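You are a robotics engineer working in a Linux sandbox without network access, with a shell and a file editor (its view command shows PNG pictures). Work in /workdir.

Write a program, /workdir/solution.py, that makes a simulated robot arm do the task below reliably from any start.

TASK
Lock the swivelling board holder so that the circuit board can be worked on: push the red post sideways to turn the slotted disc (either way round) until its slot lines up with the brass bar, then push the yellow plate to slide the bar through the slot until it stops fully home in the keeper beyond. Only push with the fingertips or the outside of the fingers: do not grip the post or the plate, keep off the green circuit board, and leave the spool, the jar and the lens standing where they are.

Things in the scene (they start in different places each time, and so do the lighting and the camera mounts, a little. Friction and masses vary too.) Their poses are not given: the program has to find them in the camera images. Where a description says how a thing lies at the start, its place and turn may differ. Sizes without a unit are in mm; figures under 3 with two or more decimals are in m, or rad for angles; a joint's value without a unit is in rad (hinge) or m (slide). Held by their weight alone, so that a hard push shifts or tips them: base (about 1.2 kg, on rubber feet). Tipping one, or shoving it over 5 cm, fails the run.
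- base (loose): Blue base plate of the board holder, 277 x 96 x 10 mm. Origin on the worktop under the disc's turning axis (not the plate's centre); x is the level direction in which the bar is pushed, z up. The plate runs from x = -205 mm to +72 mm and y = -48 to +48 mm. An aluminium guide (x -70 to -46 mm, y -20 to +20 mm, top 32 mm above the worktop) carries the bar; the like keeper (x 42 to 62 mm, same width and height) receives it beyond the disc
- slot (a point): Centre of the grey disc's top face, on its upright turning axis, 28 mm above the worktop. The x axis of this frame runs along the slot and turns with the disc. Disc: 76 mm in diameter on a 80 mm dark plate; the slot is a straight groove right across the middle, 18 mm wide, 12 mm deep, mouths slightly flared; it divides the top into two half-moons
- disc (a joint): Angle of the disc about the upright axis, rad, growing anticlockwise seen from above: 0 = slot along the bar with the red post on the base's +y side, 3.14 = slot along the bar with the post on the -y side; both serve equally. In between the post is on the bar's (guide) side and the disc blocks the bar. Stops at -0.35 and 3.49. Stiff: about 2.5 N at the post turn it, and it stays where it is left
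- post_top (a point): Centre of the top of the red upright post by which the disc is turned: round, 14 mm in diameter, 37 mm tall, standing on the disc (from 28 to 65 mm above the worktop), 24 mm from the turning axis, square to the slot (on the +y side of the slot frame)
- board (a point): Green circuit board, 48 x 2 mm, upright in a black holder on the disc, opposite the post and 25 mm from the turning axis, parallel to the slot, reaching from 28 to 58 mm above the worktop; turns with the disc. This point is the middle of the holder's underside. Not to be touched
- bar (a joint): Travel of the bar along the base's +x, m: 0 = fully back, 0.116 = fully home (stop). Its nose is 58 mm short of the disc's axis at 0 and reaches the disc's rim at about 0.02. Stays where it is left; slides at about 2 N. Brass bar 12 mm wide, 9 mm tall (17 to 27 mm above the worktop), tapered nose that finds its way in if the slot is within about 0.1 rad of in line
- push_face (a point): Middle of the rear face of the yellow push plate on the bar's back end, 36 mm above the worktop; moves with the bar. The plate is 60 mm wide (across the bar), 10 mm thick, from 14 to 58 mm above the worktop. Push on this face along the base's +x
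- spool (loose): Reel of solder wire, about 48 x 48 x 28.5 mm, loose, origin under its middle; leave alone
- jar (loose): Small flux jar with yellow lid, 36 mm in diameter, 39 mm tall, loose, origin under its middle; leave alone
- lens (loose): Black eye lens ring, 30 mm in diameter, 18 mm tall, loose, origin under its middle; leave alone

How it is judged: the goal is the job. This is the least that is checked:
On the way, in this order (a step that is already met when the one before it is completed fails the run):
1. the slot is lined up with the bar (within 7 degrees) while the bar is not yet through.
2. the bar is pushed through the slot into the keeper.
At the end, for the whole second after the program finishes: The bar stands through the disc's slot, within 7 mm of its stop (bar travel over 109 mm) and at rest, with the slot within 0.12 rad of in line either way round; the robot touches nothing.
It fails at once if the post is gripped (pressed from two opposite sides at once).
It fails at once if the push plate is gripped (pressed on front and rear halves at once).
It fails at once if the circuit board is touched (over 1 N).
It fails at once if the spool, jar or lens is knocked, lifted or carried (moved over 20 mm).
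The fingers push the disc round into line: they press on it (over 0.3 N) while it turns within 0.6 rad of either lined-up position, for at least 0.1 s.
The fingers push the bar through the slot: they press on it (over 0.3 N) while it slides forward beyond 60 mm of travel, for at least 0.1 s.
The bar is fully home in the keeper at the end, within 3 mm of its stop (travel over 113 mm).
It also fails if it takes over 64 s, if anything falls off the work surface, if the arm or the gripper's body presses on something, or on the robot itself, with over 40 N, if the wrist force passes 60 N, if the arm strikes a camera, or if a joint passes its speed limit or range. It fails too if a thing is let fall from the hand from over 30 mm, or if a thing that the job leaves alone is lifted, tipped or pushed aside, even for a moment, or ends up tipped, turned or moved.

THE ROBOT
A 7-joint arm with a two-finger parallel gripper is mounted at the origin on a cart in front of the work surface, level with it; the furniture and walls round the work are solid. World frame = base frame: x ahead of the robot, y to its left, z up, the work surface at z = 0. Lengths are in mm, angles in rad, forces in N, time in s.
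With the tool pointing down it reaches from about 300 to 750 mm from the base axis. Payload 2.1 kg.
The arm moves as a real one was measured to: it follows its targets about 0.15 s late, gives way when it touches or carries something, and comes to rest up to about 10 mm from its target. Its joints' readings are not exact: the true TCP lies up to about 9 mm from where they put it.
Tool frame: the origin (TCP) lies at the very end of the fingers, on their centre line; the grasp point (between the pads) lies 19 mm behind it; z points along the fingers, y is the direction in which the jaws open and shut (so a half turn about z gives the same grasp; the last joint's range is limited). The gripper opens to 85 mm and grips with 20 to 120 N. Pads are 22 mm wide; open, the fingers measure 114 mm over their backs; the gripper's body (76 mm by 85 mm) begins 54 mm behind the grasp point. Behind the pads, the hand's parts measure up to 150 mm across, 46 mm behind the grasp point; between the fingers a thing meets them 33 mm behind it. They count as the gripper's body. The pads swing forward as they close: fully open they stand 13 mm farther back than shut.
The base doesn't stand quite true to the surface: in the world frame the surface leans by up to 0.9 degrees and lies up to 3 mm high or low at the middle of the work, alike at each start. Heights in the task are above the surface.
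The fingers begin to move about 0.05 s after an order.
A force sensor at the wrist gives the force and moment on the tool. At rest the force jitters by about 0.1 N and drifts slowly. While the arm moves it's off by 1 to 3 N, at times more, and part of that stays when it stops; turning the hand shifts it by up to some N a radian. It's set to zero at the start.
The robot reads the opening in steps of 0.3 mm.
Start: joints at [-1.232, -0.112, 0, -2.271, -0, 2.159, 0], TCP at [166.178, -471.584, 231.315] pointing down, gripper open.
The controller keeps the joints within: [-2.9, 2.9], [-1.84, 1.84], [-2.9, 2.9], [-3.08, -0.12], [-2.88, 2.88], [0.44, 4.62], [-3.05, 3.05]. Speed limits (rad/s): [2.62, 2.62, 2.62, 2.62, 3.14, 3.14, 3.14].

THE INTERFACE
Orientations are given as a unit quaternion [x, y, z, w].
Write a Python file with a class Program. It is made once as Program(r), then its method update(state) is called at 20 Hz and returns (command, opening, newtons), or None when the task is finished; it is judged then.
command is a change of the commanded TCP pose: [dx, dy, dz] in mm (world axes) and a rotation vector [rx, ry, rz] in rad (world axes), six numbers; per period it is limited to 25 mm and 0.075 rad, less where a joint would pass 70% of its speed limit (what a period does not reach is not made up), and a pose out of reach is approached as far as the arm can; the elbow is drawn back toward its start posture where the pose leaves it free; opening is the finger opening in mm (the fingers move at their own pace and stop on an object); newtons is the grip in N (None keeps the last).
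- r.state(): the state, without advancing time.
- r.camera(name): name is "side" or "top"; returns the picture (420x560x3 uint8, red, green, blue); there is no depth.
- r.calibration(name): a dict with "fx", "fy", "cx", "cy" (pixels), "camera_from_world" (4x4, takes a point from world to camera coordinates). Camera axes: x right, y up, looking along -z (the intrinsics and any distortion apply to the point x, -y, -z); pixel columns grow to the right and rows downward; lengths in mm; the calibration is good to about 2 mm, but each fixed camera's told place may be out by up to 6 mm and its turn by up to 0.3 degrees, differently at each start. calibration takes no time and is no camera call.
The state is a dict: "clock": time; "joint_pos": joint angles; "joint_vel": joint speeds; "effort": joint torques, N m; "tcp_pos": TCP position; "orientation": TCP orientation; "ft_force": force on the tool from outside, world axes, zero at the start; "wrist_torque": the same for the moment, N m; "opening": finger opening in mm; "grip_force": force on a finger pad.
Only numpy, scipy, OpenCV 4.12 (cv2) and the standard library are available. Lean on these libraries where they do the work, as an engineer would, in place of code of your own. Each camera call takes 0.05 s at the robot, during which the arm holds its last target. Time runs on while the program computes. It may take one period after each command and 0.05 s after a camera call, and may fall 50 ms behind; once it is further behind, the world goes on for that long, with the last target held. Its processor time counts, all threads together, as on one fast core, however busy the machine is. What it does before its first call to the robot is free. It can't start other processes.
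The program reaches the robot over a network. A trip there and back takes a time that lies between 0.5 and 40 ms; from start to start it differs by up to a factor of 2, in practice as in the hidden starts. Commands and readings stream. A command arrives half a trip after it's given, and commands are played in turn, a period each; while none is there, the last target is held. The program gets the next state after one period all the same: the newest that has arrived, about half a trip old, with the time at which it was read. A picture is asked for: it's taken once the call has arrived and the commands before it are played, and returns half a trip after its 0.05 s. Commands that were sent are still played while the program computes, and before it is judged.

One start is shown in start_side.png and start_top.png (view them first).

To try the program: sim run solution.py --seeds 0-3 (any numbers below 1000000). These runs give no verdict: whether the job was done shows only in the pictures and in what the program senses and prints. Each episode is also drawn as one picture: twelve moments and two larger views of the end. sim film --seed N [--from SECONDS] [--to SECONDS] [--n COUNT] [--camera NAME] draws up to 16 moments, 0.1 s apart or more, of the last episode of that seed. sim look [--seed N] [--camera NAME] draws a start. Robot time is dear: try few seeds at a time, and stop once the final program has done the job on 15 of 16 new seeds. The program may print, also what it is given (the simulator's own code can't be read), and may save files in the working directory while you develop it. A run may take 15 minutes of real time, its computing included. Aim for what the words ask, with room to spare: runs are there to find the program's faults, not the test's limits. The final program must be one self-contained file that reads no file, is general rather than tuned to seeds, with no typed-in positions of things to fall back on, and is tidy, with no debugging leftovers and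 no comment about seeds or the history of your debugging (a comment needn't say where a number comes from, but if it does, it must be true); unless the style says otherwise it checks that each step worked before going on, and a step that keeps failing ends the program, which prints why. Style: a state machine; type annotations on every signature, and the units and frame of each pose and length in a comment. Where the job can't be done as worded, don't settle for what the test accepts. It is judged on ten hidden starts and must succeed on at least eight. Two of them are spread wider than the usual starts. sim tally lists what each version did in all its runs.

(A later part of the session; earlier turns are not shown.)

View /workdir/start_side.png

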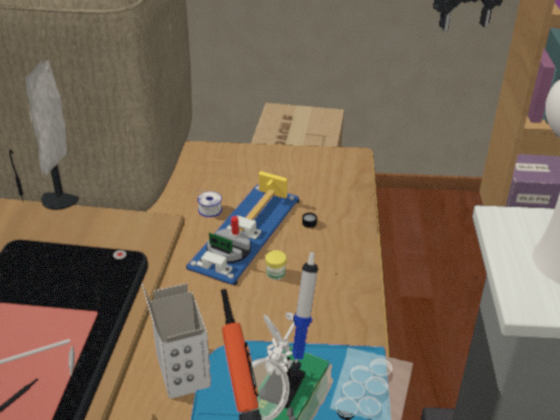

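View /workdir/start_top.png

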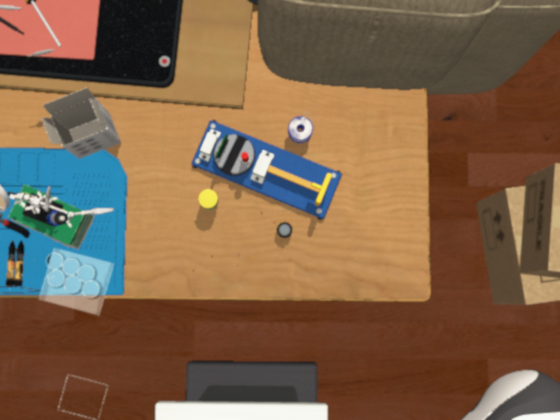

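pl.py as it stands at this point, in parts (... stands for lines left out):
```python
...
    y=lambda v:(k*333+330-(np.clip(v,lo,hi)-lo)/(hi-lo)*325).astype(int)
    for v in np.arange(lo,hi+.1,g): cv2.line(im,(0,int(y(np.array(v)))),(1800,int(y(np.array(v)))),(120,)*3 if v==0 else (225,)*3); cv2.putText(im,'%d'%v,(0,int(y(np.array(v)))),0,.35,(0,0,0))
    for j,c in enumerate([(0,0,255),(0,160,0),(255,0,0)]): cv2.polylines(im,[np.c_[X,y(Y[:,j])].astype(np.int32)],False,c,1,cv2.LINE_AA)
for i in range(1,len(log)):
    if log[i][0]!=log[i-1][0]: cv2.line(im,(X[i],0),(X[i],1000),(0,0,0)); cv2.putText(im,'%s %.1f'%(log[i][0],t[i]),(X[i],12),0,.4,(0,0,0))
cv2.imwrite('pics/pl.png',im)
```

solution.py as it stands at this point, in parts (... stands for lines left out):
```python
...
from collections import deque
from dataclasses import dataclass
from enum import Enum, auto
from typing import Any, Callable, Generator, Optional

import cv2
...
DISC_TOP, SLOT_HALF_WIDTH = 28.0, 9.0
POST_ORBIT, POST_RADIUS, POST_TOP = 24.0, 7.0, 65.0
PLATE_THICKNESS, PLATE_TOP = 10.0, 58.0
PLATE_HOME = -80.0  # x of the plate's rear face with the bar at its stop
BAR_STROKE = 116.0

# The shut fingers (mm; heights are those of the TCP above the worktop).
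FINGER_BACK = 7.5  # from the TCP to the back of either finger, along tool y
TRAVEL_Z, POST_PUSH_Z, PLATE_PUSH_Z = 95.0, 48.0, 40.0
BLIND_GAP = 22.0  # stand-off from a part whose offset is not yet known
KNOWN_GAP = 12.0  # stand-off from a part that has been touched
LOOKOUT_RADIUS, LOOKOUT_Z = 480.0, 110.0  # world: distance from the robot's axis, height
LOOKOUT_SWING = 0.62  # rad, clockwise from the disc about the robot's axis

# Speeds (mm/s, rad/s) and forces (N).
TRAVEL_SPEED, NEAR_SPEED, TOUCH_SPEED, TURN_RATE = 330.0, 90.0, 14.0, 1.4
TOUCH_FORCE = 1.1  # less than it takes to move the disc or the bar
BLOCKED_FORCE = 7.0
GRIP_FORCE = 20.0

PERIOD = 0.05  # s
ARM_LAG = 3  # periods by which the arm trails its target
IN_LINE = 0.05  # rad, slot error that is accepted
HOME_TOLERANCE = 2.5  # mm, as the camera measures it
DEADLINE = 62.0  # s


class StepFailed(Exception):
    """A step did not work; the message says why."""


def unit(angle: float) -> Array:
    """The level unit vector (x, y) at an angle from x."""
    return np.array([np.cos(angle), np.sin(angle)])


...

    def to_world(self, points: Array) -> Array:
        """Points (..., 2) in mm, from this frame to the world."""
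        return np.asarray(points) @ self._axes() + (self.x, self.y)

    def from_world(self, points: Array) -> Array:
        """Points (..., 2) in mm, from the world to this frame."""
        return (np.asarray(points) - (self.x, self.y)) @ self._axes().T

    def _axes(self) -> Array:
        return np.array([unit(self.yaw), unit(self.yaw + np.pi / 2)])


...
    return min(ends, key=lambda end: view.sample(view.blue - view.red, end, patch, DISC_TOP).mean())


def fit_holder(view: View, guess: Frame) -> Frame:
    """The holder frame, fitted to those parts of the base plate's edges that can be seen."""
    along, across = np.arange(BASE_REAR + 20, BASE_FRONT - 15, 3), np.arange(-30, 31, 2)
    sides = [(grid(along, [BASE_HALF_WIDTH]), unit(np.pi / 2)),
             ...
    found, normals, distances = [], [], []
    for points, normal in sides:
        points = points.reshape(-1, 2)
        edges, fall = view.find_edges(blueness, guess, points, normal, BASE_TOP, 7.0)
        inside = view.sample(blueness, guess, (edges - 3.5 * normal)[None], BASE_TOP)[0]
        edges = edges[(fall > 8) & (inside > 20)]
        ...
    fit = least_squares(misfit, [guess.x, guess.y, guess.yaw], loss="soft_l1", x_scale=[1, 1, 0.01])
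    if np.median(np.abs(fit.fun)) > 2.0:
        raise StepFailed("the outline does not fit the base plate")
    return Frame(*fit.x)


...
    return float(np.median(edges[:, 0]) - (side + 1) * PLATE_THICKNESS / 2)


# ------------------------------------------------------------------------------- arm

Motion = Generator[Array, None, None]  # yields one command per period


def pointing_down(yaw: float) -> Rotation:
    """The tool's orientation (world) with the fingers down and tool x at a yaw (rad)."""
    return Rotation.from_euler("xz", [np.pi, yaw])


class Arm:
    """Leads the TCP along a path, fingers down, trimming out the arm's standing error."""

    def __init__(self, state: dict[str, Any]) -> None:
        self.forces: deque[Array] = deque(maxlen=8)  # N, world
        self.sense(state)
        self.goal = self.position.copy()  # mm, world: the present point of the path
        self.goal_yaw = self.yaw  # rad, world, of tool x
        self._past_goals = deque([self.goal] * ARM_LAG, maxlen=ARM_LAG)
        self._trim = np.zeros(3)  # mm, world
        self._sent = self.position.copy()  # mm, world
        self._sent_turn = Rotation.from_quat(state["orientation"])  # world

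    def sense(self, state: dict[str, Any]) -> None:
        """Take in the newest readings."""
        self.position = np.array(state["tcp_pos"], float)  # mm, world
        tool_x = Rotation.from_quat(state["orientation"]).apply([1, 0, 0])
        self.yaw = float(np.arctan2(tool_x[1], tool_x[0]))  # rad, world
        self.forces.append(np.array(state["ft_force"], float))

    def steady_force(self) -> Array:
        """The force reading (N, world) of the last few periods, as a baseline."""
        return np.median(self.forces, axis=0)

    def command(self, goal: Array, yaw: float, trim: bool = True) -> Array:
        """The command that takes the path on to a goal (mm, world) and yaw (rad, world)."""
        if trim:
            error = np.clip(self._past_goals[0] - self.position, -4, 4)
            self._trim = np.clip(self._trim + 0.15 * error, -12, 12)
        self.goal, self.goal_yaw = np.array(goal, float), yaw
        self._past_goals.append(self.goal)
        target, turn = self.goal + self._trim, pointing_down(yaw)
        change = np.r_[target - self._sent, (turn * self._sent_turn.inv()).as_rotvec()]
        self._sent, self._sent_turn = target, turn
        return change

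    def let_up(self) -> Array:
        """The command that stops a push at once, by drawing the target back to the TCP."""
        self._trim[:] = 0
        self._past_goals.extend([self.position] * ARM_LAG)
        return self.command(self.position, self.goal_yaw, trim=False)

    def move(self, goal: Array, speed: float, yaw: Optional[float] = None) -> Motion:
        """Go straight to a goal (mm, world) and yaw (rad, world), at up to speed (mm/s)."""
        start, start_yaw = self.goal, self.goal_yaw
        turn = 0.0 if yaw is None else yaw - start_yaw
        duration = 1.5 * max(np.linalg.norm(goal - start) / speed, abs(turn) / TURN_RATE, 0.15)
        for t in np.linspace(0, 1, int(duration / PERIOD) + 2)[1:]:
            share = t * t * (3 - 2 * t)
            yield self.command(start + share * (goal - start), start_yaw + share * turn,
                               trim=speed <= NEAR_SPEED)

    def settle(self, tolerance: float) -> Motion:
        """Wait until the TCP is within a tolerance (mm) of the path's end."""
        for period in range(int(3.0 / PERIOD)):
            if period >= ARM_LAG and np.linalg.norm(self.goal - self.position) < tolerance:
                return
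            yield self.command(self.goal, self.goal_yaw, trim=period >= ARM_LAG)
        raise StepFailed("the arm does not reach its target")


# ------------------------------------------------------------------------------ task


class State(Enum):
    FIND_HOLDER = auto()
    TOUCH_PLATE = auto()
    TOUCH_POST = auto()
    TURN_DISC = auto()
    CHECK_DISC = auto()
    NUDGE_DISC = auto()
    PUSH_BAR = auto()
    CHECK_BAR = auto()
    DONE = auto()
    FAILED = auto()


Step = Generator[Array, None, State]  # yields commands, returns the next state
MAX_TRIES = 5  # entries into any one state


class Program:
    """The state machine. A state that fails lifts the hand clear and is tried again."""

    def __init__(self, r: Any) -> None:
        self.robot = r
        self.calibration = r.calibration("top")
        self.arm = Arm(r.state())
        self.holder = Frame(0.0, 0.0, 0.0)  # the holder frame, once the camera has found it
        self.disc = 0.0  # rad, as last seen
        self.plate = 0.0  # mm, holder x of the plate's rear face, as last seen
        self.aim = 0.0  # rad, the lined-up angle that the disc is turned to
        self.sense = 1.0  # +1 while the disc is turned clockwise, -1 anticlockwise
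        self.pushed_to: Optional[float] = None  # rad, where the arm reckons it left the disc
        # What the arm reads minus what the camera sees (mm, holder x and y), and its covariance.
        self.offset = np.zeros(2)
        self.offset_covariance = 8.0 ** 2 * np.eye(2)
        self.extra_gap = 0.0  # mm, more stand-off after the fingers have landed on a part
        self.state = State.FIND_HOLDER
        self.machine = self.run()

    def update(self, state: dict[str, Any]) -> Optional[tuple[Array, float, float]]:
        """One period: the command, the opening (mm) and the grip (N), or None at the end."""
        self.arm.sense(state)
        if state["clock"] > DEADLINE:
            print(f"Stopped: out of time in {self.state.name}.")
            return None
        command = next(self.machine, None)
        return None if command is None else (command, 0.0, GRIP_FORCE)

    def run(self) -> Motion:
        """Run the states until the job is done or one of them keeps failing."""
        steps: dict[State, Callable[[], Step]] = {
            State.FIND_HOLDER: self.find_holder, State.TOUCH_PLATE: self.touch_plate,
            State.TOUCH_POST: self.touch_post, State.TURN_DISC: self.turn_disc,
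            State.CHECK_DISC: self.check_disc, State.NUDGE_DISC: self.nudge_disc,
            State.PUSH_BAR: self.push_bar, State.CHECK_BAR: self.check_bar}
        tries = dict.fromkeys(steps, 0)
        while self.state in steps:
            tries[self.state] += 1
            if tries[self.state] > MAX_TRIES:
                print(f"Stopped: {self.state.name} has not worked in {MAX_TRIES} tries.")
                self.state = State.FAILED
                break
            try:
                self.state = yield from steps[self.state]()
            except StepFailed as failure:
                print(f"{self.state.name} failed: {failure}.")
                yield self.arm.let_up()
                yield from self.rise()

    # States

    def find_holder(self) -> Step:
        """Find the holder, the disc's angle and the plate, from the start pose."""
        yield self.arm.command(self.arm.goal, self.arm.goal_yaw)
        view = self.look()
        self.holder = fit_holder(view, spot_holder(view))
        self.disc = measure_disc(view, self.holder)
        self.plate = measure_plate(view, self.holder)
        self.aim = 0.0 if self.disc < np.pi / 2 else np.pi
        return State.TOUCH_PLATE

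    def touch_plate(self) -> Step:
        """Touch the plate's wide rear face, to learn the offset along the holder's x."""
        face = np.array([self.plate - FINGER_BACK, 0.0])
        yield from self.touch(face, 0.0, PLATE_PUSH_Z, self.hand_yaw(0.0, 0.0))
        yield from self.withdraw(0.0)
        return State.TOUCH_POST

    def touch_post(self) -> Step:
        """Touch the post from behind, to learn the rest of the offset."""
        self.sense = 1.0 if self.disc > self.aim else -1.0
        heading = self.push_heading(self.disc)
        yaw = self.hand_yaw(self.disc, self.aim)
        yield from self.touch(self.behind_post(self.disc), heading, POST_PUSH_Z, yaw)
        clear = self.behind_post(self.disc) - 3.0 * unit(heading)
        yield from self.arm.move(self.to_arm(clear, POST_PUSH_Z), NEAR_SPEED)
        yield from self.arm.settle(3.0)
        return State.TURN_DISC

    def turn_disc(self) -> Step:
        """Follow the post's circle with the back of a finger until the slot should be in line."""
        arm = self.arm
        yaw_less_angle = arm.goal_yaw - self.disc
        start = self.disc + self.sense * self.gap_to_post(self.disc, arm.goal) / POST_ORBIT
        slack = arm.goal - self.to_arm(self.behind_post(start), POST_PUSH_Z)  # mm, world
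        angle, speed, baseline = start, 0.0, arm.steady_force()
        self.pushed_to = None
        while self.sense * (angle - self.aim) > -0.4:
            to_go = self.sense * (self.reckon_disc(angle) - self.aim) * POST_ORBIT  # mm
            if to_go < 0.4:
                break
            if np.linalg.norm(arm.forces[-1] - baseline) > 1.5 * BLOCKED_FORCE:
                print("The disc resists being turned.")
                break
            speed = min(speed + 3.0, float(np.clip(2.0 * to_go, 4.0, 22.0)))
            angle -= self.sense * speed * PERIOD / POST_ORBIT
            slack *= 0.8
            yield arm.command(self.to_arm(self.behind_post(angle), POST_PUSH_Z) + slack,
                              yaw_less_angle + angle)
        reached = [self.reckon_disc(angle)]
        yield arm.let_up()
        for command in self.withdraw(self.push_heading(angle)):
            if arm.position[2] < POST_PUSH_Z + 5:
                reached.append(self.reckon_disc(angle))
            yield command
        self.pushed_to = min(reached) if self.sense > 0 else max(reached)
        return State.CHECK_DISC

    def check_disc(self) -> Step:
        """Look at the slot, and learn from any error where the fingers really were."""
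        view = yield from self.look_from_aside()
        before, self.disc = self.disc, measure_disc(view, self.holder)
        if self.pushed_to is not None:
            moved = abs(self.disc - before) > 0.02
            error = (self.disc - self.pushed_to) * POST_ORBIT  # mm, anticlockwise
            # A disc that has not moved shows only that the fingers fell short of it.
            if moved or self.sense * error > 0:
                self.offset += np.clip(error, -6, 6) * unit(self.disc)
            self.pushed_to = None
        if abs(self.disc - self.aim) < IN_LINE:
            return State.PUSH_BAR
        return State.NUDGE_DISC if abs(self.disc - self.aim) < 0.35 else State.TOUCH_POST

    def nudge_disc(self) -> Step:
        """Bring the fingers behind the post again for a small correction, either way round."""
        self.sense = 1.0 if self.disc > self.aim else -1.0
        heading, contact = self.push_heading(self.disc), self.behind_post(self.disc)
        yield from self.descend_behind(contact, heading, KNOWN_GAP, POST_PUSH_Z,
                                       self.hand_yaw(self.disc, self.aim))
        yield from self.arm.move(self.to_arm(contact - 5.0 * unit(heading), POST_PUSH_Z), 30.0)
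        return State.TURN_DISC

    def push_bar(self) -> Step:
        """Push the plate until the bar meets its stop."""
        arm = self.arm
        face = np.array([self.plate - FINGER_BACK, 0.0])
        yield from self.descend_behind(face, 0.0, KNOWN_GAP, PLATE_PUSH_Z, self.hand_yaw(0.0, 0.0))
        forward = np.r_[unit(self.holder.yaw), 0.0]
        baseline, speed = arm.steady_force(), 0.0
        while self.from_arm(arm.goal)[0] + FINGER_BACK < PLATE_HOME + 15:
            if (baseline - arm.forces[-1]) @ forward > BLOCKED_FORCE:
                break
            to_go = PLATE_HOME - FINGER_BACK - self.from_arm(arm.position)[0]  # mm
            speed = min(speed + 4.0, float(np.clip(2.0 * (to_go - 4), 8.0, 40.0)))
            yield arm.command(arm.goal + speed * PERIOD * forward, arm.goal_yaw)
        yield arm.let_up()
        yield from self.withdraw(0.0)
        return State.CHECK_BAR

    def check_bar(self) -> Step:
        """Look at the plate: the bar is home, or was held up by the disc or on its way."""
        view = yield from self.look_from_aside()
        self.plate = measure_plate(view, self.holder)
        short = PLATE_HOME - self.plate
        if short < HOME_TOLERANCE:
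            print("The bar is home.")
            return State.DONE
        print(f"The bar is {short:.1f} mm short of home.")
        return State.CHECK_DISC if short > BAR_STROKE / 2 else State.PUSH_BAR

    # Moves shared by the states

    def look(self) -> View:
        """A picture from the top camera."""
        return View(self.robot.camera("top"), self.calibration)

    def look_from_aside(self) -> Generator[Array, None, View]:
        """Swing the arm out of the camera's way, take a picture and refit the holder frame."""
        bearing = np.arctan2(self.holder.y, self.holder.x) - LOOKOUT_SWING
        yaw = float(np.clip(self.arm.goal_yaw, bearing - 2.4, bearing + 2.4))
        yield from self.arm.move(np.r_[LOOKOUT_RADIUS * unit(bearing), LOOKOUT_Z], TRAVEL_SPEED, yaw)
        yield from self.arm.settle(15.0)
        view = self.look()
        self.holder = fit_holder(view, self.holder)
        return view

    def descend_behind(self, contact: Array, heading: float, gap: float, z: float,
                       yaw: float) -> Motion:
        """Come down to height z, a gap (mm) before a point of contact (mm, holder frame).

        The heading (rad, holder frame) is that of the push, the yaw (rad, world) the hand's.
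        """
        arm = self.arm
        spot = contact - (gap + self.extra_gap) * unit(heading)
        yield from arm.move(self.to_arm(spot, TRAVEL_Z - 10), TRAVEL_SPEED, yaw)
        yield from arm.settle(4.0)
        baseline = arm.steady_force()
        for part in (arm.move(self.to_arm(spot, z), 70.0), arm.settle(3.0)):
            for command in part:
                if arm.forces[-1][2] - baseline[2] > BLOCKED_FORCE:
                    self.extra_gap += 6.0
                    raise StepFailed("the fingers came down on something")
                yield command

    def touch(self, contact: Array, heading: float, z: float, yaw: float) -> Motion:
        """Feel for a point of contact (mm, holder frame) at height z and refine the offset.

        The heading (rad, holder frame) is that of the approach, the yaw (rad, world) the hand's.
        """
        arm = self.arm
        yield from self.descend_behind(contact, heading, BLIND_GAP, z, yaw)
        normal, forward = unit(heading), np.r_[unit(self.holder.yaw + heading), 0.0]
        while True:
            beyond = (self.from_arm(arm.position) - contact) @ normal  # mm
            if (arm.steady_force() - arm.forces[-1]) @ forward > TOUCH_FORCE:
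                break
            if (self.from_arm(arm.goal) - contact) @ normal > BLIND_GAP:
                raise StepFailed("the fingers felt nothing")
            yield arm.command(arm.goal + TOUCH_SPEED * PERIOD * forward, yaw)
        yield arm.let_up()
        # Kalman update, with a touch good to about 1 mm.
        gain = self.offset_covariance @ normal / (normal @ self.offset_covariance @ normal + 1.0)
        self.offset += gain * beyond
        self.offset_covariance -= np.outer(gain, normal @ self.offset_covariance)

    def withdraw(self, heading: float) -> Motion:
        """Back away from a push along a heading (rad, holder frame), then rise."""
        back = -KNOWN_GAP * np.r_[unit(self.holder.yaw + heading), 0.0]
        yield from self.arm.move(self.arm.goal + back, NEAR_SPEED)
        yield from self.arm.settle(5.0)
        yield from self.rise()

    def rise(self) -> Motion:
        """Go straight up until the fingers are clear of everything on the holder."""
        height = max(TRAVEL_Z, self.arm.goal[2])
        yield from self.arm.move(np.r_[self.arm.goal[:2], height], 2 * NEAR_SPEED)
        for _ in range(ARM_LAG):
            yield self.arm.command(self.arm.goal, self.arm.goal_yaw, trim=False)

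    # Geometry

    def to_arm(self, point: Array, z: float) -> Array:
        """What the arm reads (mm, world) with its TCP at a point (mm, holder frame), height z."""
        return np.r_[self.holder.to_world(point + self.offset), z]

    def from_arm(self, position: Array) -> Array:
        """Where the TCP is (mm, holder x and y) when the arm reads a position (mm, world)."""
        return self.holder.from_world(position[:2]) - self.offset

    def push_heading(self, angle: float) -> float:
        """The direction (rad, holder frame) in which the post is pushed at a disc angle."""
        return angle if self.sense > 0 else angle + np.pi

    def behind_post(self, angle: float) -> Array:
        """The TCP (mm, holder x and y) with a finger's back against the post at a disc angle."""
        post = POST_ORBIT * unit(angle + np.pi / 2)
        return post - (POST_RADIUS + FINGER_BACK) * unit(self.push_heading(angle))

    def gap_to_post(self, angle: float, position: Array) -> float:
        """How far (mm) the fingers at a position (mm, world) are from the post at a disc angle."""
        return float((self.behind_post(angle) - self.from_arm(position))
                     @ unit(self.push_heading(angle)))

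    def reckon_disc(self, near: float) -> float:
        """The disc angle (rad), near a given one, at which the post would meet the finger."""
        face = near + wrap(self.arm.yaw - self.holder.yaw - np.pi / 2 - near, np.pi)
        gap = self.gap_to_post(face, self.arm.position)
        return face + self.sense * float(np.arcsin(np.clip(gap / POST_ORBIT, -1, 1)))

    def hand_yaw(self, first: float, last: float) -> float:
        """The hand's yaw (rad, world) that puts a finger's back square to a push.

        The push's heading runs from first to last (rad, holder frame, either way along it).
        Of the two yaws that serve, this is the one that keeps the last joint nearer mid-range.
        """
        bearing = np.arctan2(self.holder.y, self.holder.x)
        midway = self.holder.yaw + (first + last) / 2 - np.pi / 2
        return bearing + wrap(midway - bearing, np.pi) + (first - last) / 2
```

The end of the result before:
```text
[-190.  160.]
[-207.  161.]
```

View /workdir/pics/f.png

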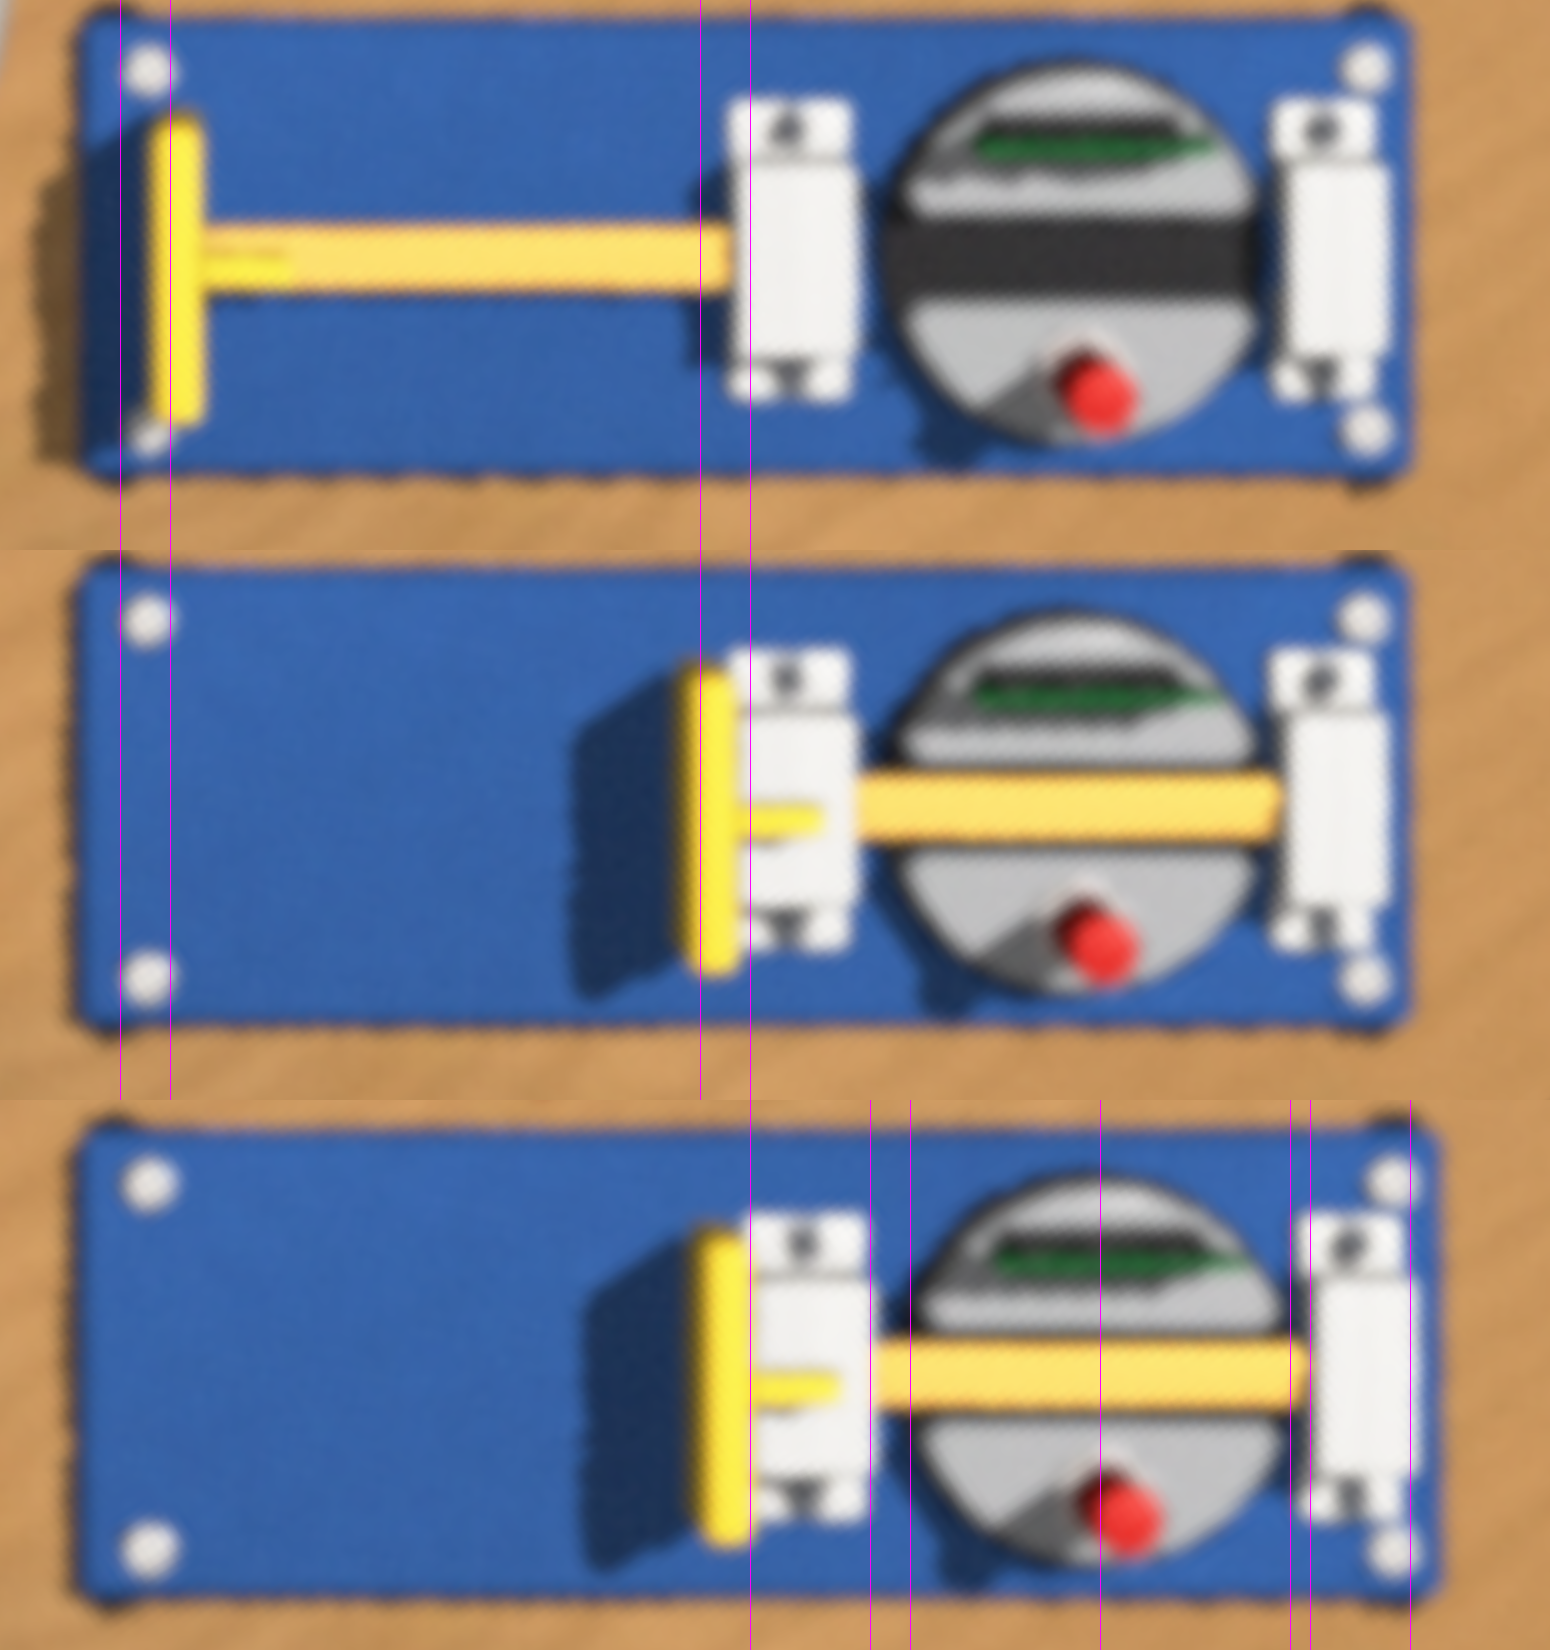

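```bash
cd /workdir; cat > edit.py <<'E'
s=open('solution.py').read()
head=s[:s.index("# ------------------------------------------------------------------------------- arm")]
def rep(a,b):
    global head
    assert a in head,a
    head=head.replace(a,b)
rep("PLATE_HOME = -80.0","PLATE_HOME = -82.0")
a=head.index("# The shut fingers");b=head.index("class StepFailed")
head=head[:a]+'''# The shut fingers (mm; heights are those of the TCP above the worktop).
FINGER_BACK = 14.5  # from the TCP to the back of either finger, along tool y
TRAVEL_Z, POST_PUSH_Z, PLATE_PUSH_Z = 95.0, 50.0, 40.0
BLIND_GAP = 22.0  # stand-off from a part while the offset is not known
KNOWN_GAP = 15.0  # stand-off once it is
OVERTRAVEL = 4.0  # how far past the expected stop the bar's push may go
LOOKOUT_RADIUS, LOOKOUT_Z = 480.0, 110.0  # world: distance from the robot's axis, height
LOOKOUT_SWING = 0.62  # rad, clockwise from the disc about the robot's axis

# Speeds (mm/s, rad/s) and forces (N).
TRAVEL_SPEED, NEAR_SPEED, TURN_RATE = 330.0, 70.0, 1.4
TOUCH_SPEED, DISC_SPEED, BAR_SPEED = 14.0, 11.0, 35.0
PAD_TOUCH, WRIST_TOUCH = 0.25, 2.0  # either reading shows a contact
STOP_RISE = 1.6  # above the bar's sliding force; not much more would slide the whole holder
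BLOCKED_FORCE = 10.0
GRIP_FORCE = 20.0

PERIOD = 0.05  # s
ARM_LAG = 4  # periods from a command to the reading that shows it
TRIM_GAIN = 0.15  # share of the path error that is trimmed out per period
MAX_LEAD = 30.0  # mm that the target may run ahead of the TCP in a push
IN_LINE = 0.05  # rad, slot error that is accepted
HOME_TOLERANCE = 2.5  # mm, as the camera measures it
MAX_TRIES = 5  # entries into any one state
DEADLINE = 62.0  # s


'''+head[b:]
rep('''def fit_holder(view: View, guess: Frame) -> Frame:
    """The holder frame, fitted to those parts of the base plate's edges that can be seen."""''',
'''def fit_holder(view: View, guess: Frame, reach: float = 6.0) -> Frame:
    """The holder frame, fitted to the base plate's visible edges within reach (mm) of a guess."""''')
rep("BASE_TOP, 7.0)","BASE_TOP, reach)")
rep("return Frame(*fit.x)","return Frame(*map(float, fit.x))")
open('solution.py','w').write(head+'''# ------------------------------------------------------------------------------- arm

Motion = Generator[Array, None, None]  # yields one command per period


class Arm:
    """Leads the TCP along a path, fingers down, trimming out the error that friction leaves."""

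    def __init__(self, state: dict[str, Any]) -> None:
        self.forces: deque[Array] = deque(maxlen=8)  # N, world, the latest wrist readings
        self.sense(state)
        self.goal = self.position.copy()  # mm, world: the present point of the path
        self.goal_yaw = self.yaw  # rad, world, of tool x
        self._past_goals = deque([self.goal] * ARM_LAG, maxlen=ARM_LAG)
        self._trim = np.zeros(3)  # mm, world: the target less the goal
        self._target = self.position.copy()  # mm, world, as last commanded
        self._target_turn = Rotation.from_quat(state["orientation"])  # world, as last commanded

    def sense(self, state: dict[str, Any]) -> None:
        """Take in the newest readings."""
        self.position = np.array(state["tcp_pos"], float)  # mm, world
        tool_x = Rotation.from_quat(state["orientation"]).apply([1, 0, 0])
        self.yaw = float(np.arctan2(tool_x[1], tool_x[0]))  # rad, world
        self.pad_force = float(state["grip_force"])  # N; a push on a pad's back shows here too
        self.forces.append(np.array(state["ft_force"], float))

    def force(self, periods: int = 8) -> Array:
        """The wrist force (N, world), as the median of the last few periods."""
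        return np.median(list(self.forces)[-periods:], axis=0)

    def command(self, goal: Array, yaw: float) -> Array:
        """The command that takes the path on to a goal (mm, world) and yaw (rad, world)."""
        self.goal, self.goal_yaw = np.array(goal, float), yaw
        self._past_goals.append(self.goal)
        target, turn = self.goal + self._trim, Rotation.from_euler("xz", [np.pi, yaw])
        change = np.r_[target - self._target, (turn * self._target_turn.inv()).as_rotvec()]
        self._target, self._target_turn = target, turn
        return change

    def hold(self) -> Array:
        """The command that stays at the present goal."""
        return self.command(self.goal, self.goal_yaw)

    def creep(self, on_path: Array, velocity: Array, yaw: float) -> Array:
        """The command for one period of a push, at a velocity (mm/s, world) and yaw (rad, world).

        on_path (mm, world) is the path's point level with the TCP. Only the error across the
        path is trimmed, so a joint that has stuck does not make the arm rush to catch up.
        """
        correction = TRIM_GAIN * np.clip(on_path - self.position, -4, 4)
        self._trim = self._target + velocity * PERIOD + correction - on_path
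        if np.linalg.norm(self._trim) > MAX_LEAD:
            raise StepFailed("the arm does not follow the push")
        return self.command(on_path, yaw)

    def let_up(self) -> Array:
        """The command that ends a push at once, by drawing the target back to the TCP."""
        self._trim = np.zeros(3)
        self._past_goals.extend([self.position] * ARM_LAG)
        return self.command(self.position, self.goal_yaw)

    def move(self, goal: Array, speed: float, yaw: Optional[float] = None) -> Motion:
        """Go straight to a goal (mm, world) and yaw (rad, world), at up to speed (mm/s)."""
        start, start_yaw = self.goal, self.goal_yaw
        turn = 0.0 if yaw is None else yaw - start_yaw
        duration = 1.5 * max(np.linalg.norm(goal - start) / speed, abs(turn) / TURN_RATE, 0.15)
        for t in np.linspace(0, 1, int(duration / PERIOD) + 2)[1:]:
            if speed <= NEAR_SPEED:
                self._update_trim()
            share = t * t * (3 - 2 * t)
            yield self.command(start + share * (goal - start), start_yaw + share * turn)

    def settle(self, tolerance: float) -> Motion:
        """Wait until the TCP is within a tolerance (mm) of the goal."""
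        for _ in range(ARM_LAG):
            yield self.hold()
        for _ in range(int(3.0 / PERIOD)):
            if np.linalg.norm(self.goal - self.position) < tolerance:
                return
            self._update_trim()
            yield self.hold()
        raise StepFailed("the arm does not reach its target")

    def _update_trim(self) -> None:
        error = np.clip(self._past_goals[0] - self.position, -4, 4)
        self._trim = np.clip(self._trim + TRIM_GAIN * error, -15, 15)


# ------------------------------------------------------------------------------ task


class State(Enum):
    FIND_HOLDER = auto()
    TOUCH_PLATE = auto()
    TOUCH_POST = auto()
    TURN_DISC = auto()
    CHECK_DISC = auto()
    RETURN_TO_POST = auto()
    PUSH_BAR = auto()
    CHECK_BAR = auto()
    DONE = auto()
    FAILED = auto()


Step = Generator[Array, None, State]  # yields commands, returns the next state

# A failed step that may have moved a part is followed by a fresh look; the rest are repeated.
AFTER_FAILURE = {State.TOUCH_POST: State.CHECK_DISC, State.TURN_DISC: State.CHECK_DISC,
                 State.RETURN_TO_POST: State.CHECK_DISC, State.PUSH_BAR: State.CHECK_BAR}


class Program:
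    """The state machine."""

    def __init__(self, r: Any) -> None:
        self.robot = r
        self.calibration = r.calibration("top")
        self.arm = Arm(r.state())
        self.holder: Frame  # found by the camera, and refitted at every look
        self.disc = 0.0  # rad, as last seen
        self.plate = 0.0  # mm, holder x of the plate's rear face, as last seen
        self.aim = 0.0  # rad, the lined-up angle that the disc is turned to
        self.sense = 1.0  # +1 while the disc is turned clockwise, -1 anticlockwise
        # What the arm reads less what the camera sees (mm, holder x and y), and its covariance.
        self.offset = np.zeros(2)
        self.offset_covariance = 8.0 ** 2 * np.eye(2)
        self.post_touched = False
        # The TCP (mm, world) and its yaw (rad, world) around the end of the last push.
        self.push_end: list[tuple[Array, float]] = []
        # More stand-off and more height (mm), taken on after the fingers have landed on a part.
        self.extra_gap, self.extra_z = 0.0, 0.0
        self.state = State.FIND_HOLDER
        self.machine = self.run()

    def update(self, state: dict[str, Any]) -> Optional[tuple[Array, float, float]]:
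        """One period: the command, the opening (mm) and the grip (N), or None at the end."""
        self.arm.sense(state)
        if state["clock"] > DEADLINE:
            print(f"Stopped: out of time in {self.state.name}.")
            return None
        command = next(self.machine, None)
        return None if command is None else (command, 0.0, GRIP_FORCE)

    def run(self) -> Motion:
        """Run the states until the job is done or one of them keeps failing."""
        steps: dict[State, Callable[[], Step]] = {
            State.FIND_HOLDER: self.find_holder, State.TOUCH_PLATE: self.touch_plate,
            State.TOUCH_POST: self.touch_post, State.TURN_DISC: self.turn_disc,
            State.CHECK_DISC: self.check_disc, State.RETURN_TO_POST: self.return_to_post,
            State.PUSH_BAR: self.push_bar, State.CHECK_BAR: self.check_bar}
        tries = dict.fromkeys(steps, 0)
        while self.state in steps:
            tries[self.state] += 1
            if tries[self.state] > MAX_TRIES:
                print(f"Stopped: no way past {self.state.name} in {MAX_TRIES} tries.")
                self.state = State.FAILED
                break
            try:
                self.state = yield from steps[self.state]()
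            except StepFailed as failure:
                print(f"{self.state.name} failed: {failure}.")
                yield self.arm.let_up()
                yield from self.rise()
                self.state = AFTER_FAILURE.get(self.state, self.state)

    # States

    def find_holder(self) -> Step:
        """Find the holder, the disc's angle and the plate, from the start pose."""
        yield self.arm.hold()
        view = self.look()
        self.holder = fit_holder(view, spot_holder(view))
        self.disc = measure_disc(view, self.holder)
        self.plate = measure_plate(view, self.holder)
        self.aim = 0.0 if self.disc < np.pi / 2 else np.pi
        return State.TOUCH_PLATE

    def touch_plate(self) -> Step:
        """Touch the plate's wide rear face, to learn the offset along the holder's x."""
        yield from self.touch(self.behind_plate(), 0.0, PLATE_PUSH_Z, self.hand_yaw(0.0))
        yield from self.withdraw(0.0)
        return State.TOUCH_POST

    def touch_post(self) -> Step:
        """Touch the post from behind, to learn the rest of the offset, and centre on it."""
        self.sense = 1.0 if self.disc > self.aim else -1.0
        heading, contact = self.push_heading(self.disc), self.behind_post(self.disc)
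        yield from self.touch(contact, heading, POST_PUSH_Z, self.hand_yaw(self.disc - self.aim))
        self.post_touched = True
        yield from self.arm.move(self.to_arm(contact - 5.0 * unit(heading), POST_PUSH_Z), 30.0)
        yield from self.arm.settle(3.0)
        return State.TURN_DISC

    def turn_disc(self) -> Step:
        """Follow the post's circle with the back of a finger until the slot should be in line."""
        arm = self.arm
        baseline, start_yaw = arm.force(), arm.goal_yaw
        while True:
            face = self.finger_face(arm.yaw)
            angle = self.reckon_disc(arm.position, arm.yaw)
            to_go = self.sense * (angle - self.aim) * POST_ORBIT  # mm along the post's circle
            if to_go < 0.3:
                break
            if np.linalg.norm(arm.force(3) - baseline) > BLOCKED_FORCE:
                print("The disc resists being turned.")
                break
            rate = -self.sense * np.clip(1.5 * to_go, 3.0, DISC_SPEED) / POST_ORBIT  # rad/s
            # The hand turns with the disc once it has come up to the post.
            turned = max(0.0, self.sense * (self.disc - angle - rate * ARM_LAG * PERIOD))
            ahead = self.disc - self.sense * turned
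            if turned > 0:
                velocity = rate * (self.behind_post(ahead + 0.05) - self.behind_post(ahead - 0.05)) / 0.1
            else:
                velocity = -rate * POST_ORBIT * unit(ahead)
            # Keep the post on the middle of the finger's back.
            here, across = self.from_arm(arm.position), unit(face + np.pi / 2)
            post = POST_ORBIT * unit(self.disc - self.sense * max(0.0, self.sense * (self.disc - angle))
                                     + np.pi / 2)
            on_path = here + ((post - here) @ across) * across
            yield arm.creep(self.to_arm(on_path, POST_PUSH_Z), self.in_world(velocity),
                            start_yaw - self.sense * turned)
        yield from self.end_push(self.push_heading(angle))
        return State.CHECK_DISC

    def check_disc(self) -> Step:
        """Look at the slot, and learn from its angle where the fingers really were."""
        view = yield from self.look_from_aside()
        before, self.disc = self.disc, measure_disc(view, self.holder)
        if self.push_end:
            reckoned = min((self.reckon_disc(*pose) for pose in self.push_end),
                           key=lambda angle: self.sense * angle)
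            error = (self.disc - reckoned) * POST_ORBIT  # mm along the circle, anticlockwise
            # A disc that has not moved shows only that the fingers did not get past the post.
            if abs(self.disc - before) > 0.02 or self.sense * error > 0:
                self.offset += np.clip(error, -6, 6) * unit(self.disc)
            self.push_end = []
        if abs(self.disc - self.aim) < IN_LINE:
            return State.PUSH_BAR
        return State.RETURN_TO_POST if self.post_touched else State.TOUCH_POST

    def return_to_post(self) -> Step:
        """Bring the fingers behind the post again for a correction, either way round."""
        self.sense = 1.0 if self.disc > self.aim else -1.0
        yield from self.descend_behind(self.behind_post(self.disc), self.push_heading(self.disc),
                                       KNOWN_GAP, POST_PUSH_Z, self.hand_yaw(self.disc - self.aim))
        return State.TURN_DISC

    def push_bar(self) -> Step:
        """Push the plate until the force rises or the fingers are just past the expected stop."""
        arm = self.arm
        yield from self.descend_behind(self.behind_plate(), 0.0, KNOWN_GAP, PLATE_PUSH_Z,
                                       self.hand_yaw(0.0))
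        forward, baseline, speed = self.in_world(unit(0.0)), arm.force(), 0.0
        sliding: list[float] = []  # N, the resistance while the bar slides
        while True:
            x = self.from_arm(arm.position)[0]
            to_go = PLATE_HOME - FINGER_BACK - x  # mm
            resistance = float((baseline - arm.force(3)) @ forward)
            if x > self.behind_plate()[0] + 2.0:
                sliding.append(resistance)
            # Faster motion makes the reading rougher, so the limit is tight only near home.
            rise = STOP_RISE if to_go < 10.0 else 1.5 * STOP_RISE
            limit = np.median(sliding) + rise if len(sliding) > 5 else BLOCKED_FORCE
            if resistance > limit or to_go < -OVERTRAVEL:
                break
            speed = min(speed + 4.0, float(np.clip(2.0 * (to_go - 2.0), 7.0, BAR_SPEED)))
            yield arm.creep(self.to_arm(np.array([x, 0.0]), PLATE_PUSH_Z), speed * forward,
                            arm.goal_yaw)
        yield from self.end_push(0.0)
        return State.CHECK_BAR

    def check_bar(self) -> Step:
        """Look at the plate: the bar is home, or else it is pushed again."""
        view = yield from self.look_from_aside()
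        self.plate = measure_plate(view, self.holder)
        short = PLATE_HOME - self.plate  # mm
        if short < HOME_TOLERANCE:
            print("The bar is home.")
            return State.DONE
        print(f"The bar is {short:.1f} mm short of home.")
        if self.push_end:
            reached = max(self.from_arm(position)[0] for position, _ in self.push_end)
            self.offset[0] += np.clip(reached - self.behind_plate()[0], -6, 6)
            self.push_end = []
        # A bar that has not got half way may have been held up by the disc.
        return State.CHECK_DISC if short > BAR_STROKE / 2 else State.PUSH_BAR

    # Moves shared by the states. Headings (rad) are those of a push, in the holder frame.

    def look(self) -> View:
        """A picture from the top camera."""
        return View(self.robot.camera("top"), self.calibration)

    def look_from_aside(self) -> Generator[Array, None, View]:
        """Swing the arm out of the camera's way, take a picture and refit the holder frame."""
        bearing = np.arctan2(self.holder.y, self.holder.x) - LOOKOUT_SWING
        yield from self.arm.move(np.r_[LOOKOUT_RADIUS * unit(bearing), LOOKOUT_Z], TRAVEL_SPEED,
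                                 self.hand_yaw(0.0))
        yield from self.arm.settle(20.0)
        view = self.look()
        self.holder = fit_holder(view, fit_holder(view, self.holder, reach=20.0))
        return view

    def descend_behind(self, contact: Array, heading: float, gap: float, z: float,
                       yaw: float) -> Motion:
        """Come down to height z, a gap before a contact (mm, holder), at a yaw (rad, world)."""
        arm = self.arm
        spot = contact - (gap + self.extra_gap) * unit(heading)
        yield from arm.move(self.to_arm(spot, TRAVEL_Z), TRAVEL_SPEED, yaw)
        yield from arm.settle(5.0)
        baseline = arm.force()
        for command in chain(arm.move(self.to_arm(spot, z), NEAR_SPEED), arm.settle(4.0)):
            yield command
            if arm.pad_force > 4 * PAD_TOUCH or arm.force(1)[2] - baseline[2] > BLOCKED_FORCE:
                # Low down it is the guide or the keeper, higher up the part that is to be pushed.
                if arm.position[2] < arm.goal[2] + 5 and arm.position[2] < z + 5:
                    self.extra_z += 4.0
                else:
                    self.extra_gap += 8.0
                raise StepFailed("the fingers came down on something")

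    def touch(self, contact: Array, heading: float, z: float, yaw: float) -> Motion:
        """Feel for a contact (mm, holder) at height z and yaw (rad, world); refine the offset."""
        arm = self.arm
        yield from self.descend_behind(contact, heading, BLIND_GAP, z, yaw)
        normal, baseline = unit(heading), arm.force()
        forward = self.in_world(normal)
        while True:
            beyond = (self.from_arm(arm.position) - contact) @ normal  # mm
            if arm.pad_force > PAD_TOUCH or (baseline - arm.force(3)) @ forward > WRIST_TOUCH:
                break
            if beyond > BLIND_GAP:
                raise StepFailed("the fingers felt nothing")
            yield arm.creep(self.to_arm(contact + beyond * normal, z), TOUCH_SPEED * forward, yaw)
        yield arm.let_up()
        # Kalman update. A touch is good to about 1 mm; the offset drifts as much between places.
        covariance = self.offset_covariance + np.eye(2)
        gain = covariance @ normal / (normal @ covariance @ normal + 1.0)
        self.offset += gain * beyond
        self.offset_covariance = covariance - np.outer(gain, normal @ covariance)

    def end_push(self, heading: float) -> Motion:
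        """Stop pushing and withdraw, noting where the fingers were as they came to rest."""
        self.push_end = []
        for period, command in enumerate(chain([self.arm.let_up()], self.withdraw(heading))):
            if period <= 2 * ARM_LAG:
                self.push_end.append((self.arm.position, self.arm.yaw))
            yield command

    def withdraw(self, heading: float) -> Motion:
        """Back away from a part, then rise."""
        yield from self.arm.move(self.arm.goal - KNOWN_GAP * self.in_world(unit(heading)), NEAR_SPEED)
        yield from self.arm.settle(6.0)
        yield from self.rise()

    def rise(self) -> Motion:
        """Go straight up until the fingers are clear of everything on the holder."""
        height = max(TRAVEL_Z + self.extra_z, self.arm.goal[2])  # mm, world
        yield from self.arm.move(np.r_[self.arm.goal[:2], height], TRAVEL_SPEED / 2)
        for _ in range(ARM_LAG):
            yield self.arm.hold()

    # Geometry

    def to_arm(self, point: Array, z: float) -> Array:
        """What the arm reads (mm, world) with its TCP at a point (mm, holder) and height z."""
        return np.r_[self.holder.to_world(point + self.offset), z + self.extra_z]

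    def from_arm(self, position: Array) -> Array:
        """Where the TCP is (mm, holder x and y) when the arm reads a position (mm, world)."""
        return self.holder.from_world(position[:2]) - self.offset

    def in_world(self, vector: Array) -> Array:
        """A level vector (x, y) of the holder frame as (x, y, z) in the world."""
        return np.r_[vector @ self.holder.axes(), 0.0]

    def push_heading(self, angle: float) -> float:
        """The direction (rad, holder) in which the post is pushed at a disc angle (rad)."""
        return angle if self.sense > 0 else angle + np.pi

    def behind_plate(self) -> Array:
        """The TCP (mm, holder x and y) with a finger's back against the plate."""
        return np.array([self.plate - FINGER_BACK, 0.0])

    def behind_post(self, angle: float) -> Array:
        """The TCP (mm, holder x and y) with a finger's back against the post at a disc angle."""
        post = POST_ORBIT * unit(angle + np.pi / 2)
        return post - (POST_RADIUS + FINGER_BACK) * unit(self.push_heading(angle))

    def finger_face(self, yaw: float) -> float:
        """The disc angle (rad) at which the hand, at a yaw (rad, world), pushes the post squarely."""
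        midway = (self.disc + self.aim) / 2
        return midway + wrap(yaw - self.holder.yaw - np.pi / 2 - midway, np.pi)

    def reckon_disc(self, position: Array, yaw: float) -> float:
        """The disc angle (rad) at which the post meets the finger, for a pose (mm, rad, world)."""
        face = self.finger_face(yaw)
        gap = (self.behind_post(face) - self.from_arm(position)) @ unit(self.push_heading(face))
        return face + self.sense * float(np.arcsin(np.clip(gap / POST_ORBIT, -1, 1)))

    def hand_yaw(self, turn: float) -> float:
        """The yaw (rad, world) that puts a finger's back square to the holder's x, plus a turn.

        Half a turn more serves as well, and is taken if the last joint would be near its limit.
        """
        bearing = np.arctan2(self.holder.y, self.holder.x)
        relative = wrap(self.holder.yaw - np.pi / 2 - bearing, np.pi) + turn
        return bearing + (relative if abs(relative) < 2.6 else wrap(relative, np.pi))
''')
s=open('solution.py').read().replace("self._axes()","self.axes()").replace('''    def _axes(self) -> Array:
''','''    def axes(self) -> Array:
        """The frame's x and y axes in the world, as rows."""
''').replace("from typing","from itertools import chain\nfrom typing")
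open('solution.py','w').write(s)
E
python3 edit.py; sed -i 's/_axes/axes/' pl.py
cat > wrap.txt <<'E'

import pickle, time
_P=Program
class Program(_P):
    def __init__(s,r):
        super().__init__(r); s._log=[]; s._pics=[]; s._last=s.state; s._pad={}
    def look(s):
        v=super().look(); s._pics.append(v.image); return v
    def update(s,st):
        out=super().update(st)
        if not hasattr(s,'holder'): return out
        s._log.append((s.state.name,st,s.arm.goal.copy(),s.arm._trim.copy(),s.offset.copy(),s.holder.x,s.holder.y,s.holder.yaw,s.arm.goal_yaw))
        if s.state!=s._last:
            s._last=s.state; ex=''
            if s.push_end and s.state==State.CHECK_DISC: ex='reck %.3f'%min((s.reckon_disc(*p) for p in s.push_end),key=lambda a:s.sense*a)
            if s.push_end and s.state==State.CHECK_BAR: ex='reck %.1f'%(max(s.from_arm(p)[0] for p,_ in s.push_end)+FINGER_BACK)
            print('%5.1f %-14s disc %.3f aim %.2f plate %.1f off %s holder %.1f %.1f %.3f %s'%(st['clock'],s.state.name,s.disc,s.aim,s.plate,s.offset.round(1),s.holder.x,s.holder.y,s.holder.yaw,ex))
        if out is None:
            pickle.dump((s._log,s._pics,s.calibration),open('/workdir/logs/%d.pkl'%time.time_ns(),'wb'))
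        return out
E
sed -i 's/^F=np.array/P=np.array([l[1]["grip_force"] for l in log])\nF=np.array/; s/^for i in range(1,len(log))/cv2.polylines(im,[np.c_[X,y(P)].astype(np.int32)],False,(0,0,0),1)\nfor i in range(1,len(log))/' pl.py
cat solution.py wrap.txt > dbg.py; sim run dbg.py --seeds 3; python3 pl.py -1
```

View /workdir/pics/pl.png

```text
seed 3: ran (40.67 s)
  peaks (forces smoothed over 0.04 s; joint_speed as a share of its limit): {'wrist_N': 5.97, 'joint_speed': 0.27}
  printed:
      0.0 TOUCH_PLATE    disc 0.785 aim 0.00 plate -192.9 off [0. 0.] holder 550.0 -10.3 1.519 
      7.6 TOUCH_POST     disc 0.785 aim 0.00 plate -192.9 off [2.7 0. ] holder 550.0 -10.3 1.519 
     12.9 TURN_DISC      disc 0.785 aim 0.00 plate -192.9 off [ 2.6 -3. ] holder 550.0 -10.3 1.519 
     18.6 CHECK_DISC     disc 0.785 aim 0.00 plate -192.9 off [ 2.6 -3. ] holder 550.0 -10.3 1.519 reck -0.003
     20.1 RETURN_TO_POST disc 0.089 aim 0.00 plate -192.9 off [ 4.8 -2.9] holder 550.0 -10.3 1.519 
     22.8 TURN_DISC      disc 0.089 aim 0.00 plate -192.9 off [ 4.8 -2.9] holder 550.0 -10.3 1.519 
     27.8 CHECK_DISC     disc 0.089 aim 0.00 plate -192.9 off [ 4.8 -2.9] holder 550.0 -10.3 1.519 reck 0.004
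     29.3 PUSH_BAR       disc 0.006 aim 0.00 plate -192.9 off [ 4.9 -2.9] holder 550.0 -10.3 1.519 
     38.0 CHECK_BAR      disc 0.006 aim 0.00 plate -192.9 off [ 4.9 -2.9] holder 550.0 -10.3 1.519 reck -82.7
    The bar is home.
     39.3 DONE           disc 0.006 aim 0.00 plate -82.2 off [ 4.9 -2.9] holder 550.0 -10.3 1.519 
seed 3 drawn, picture: /workdir/pics/film_17_3.png
1 run
```

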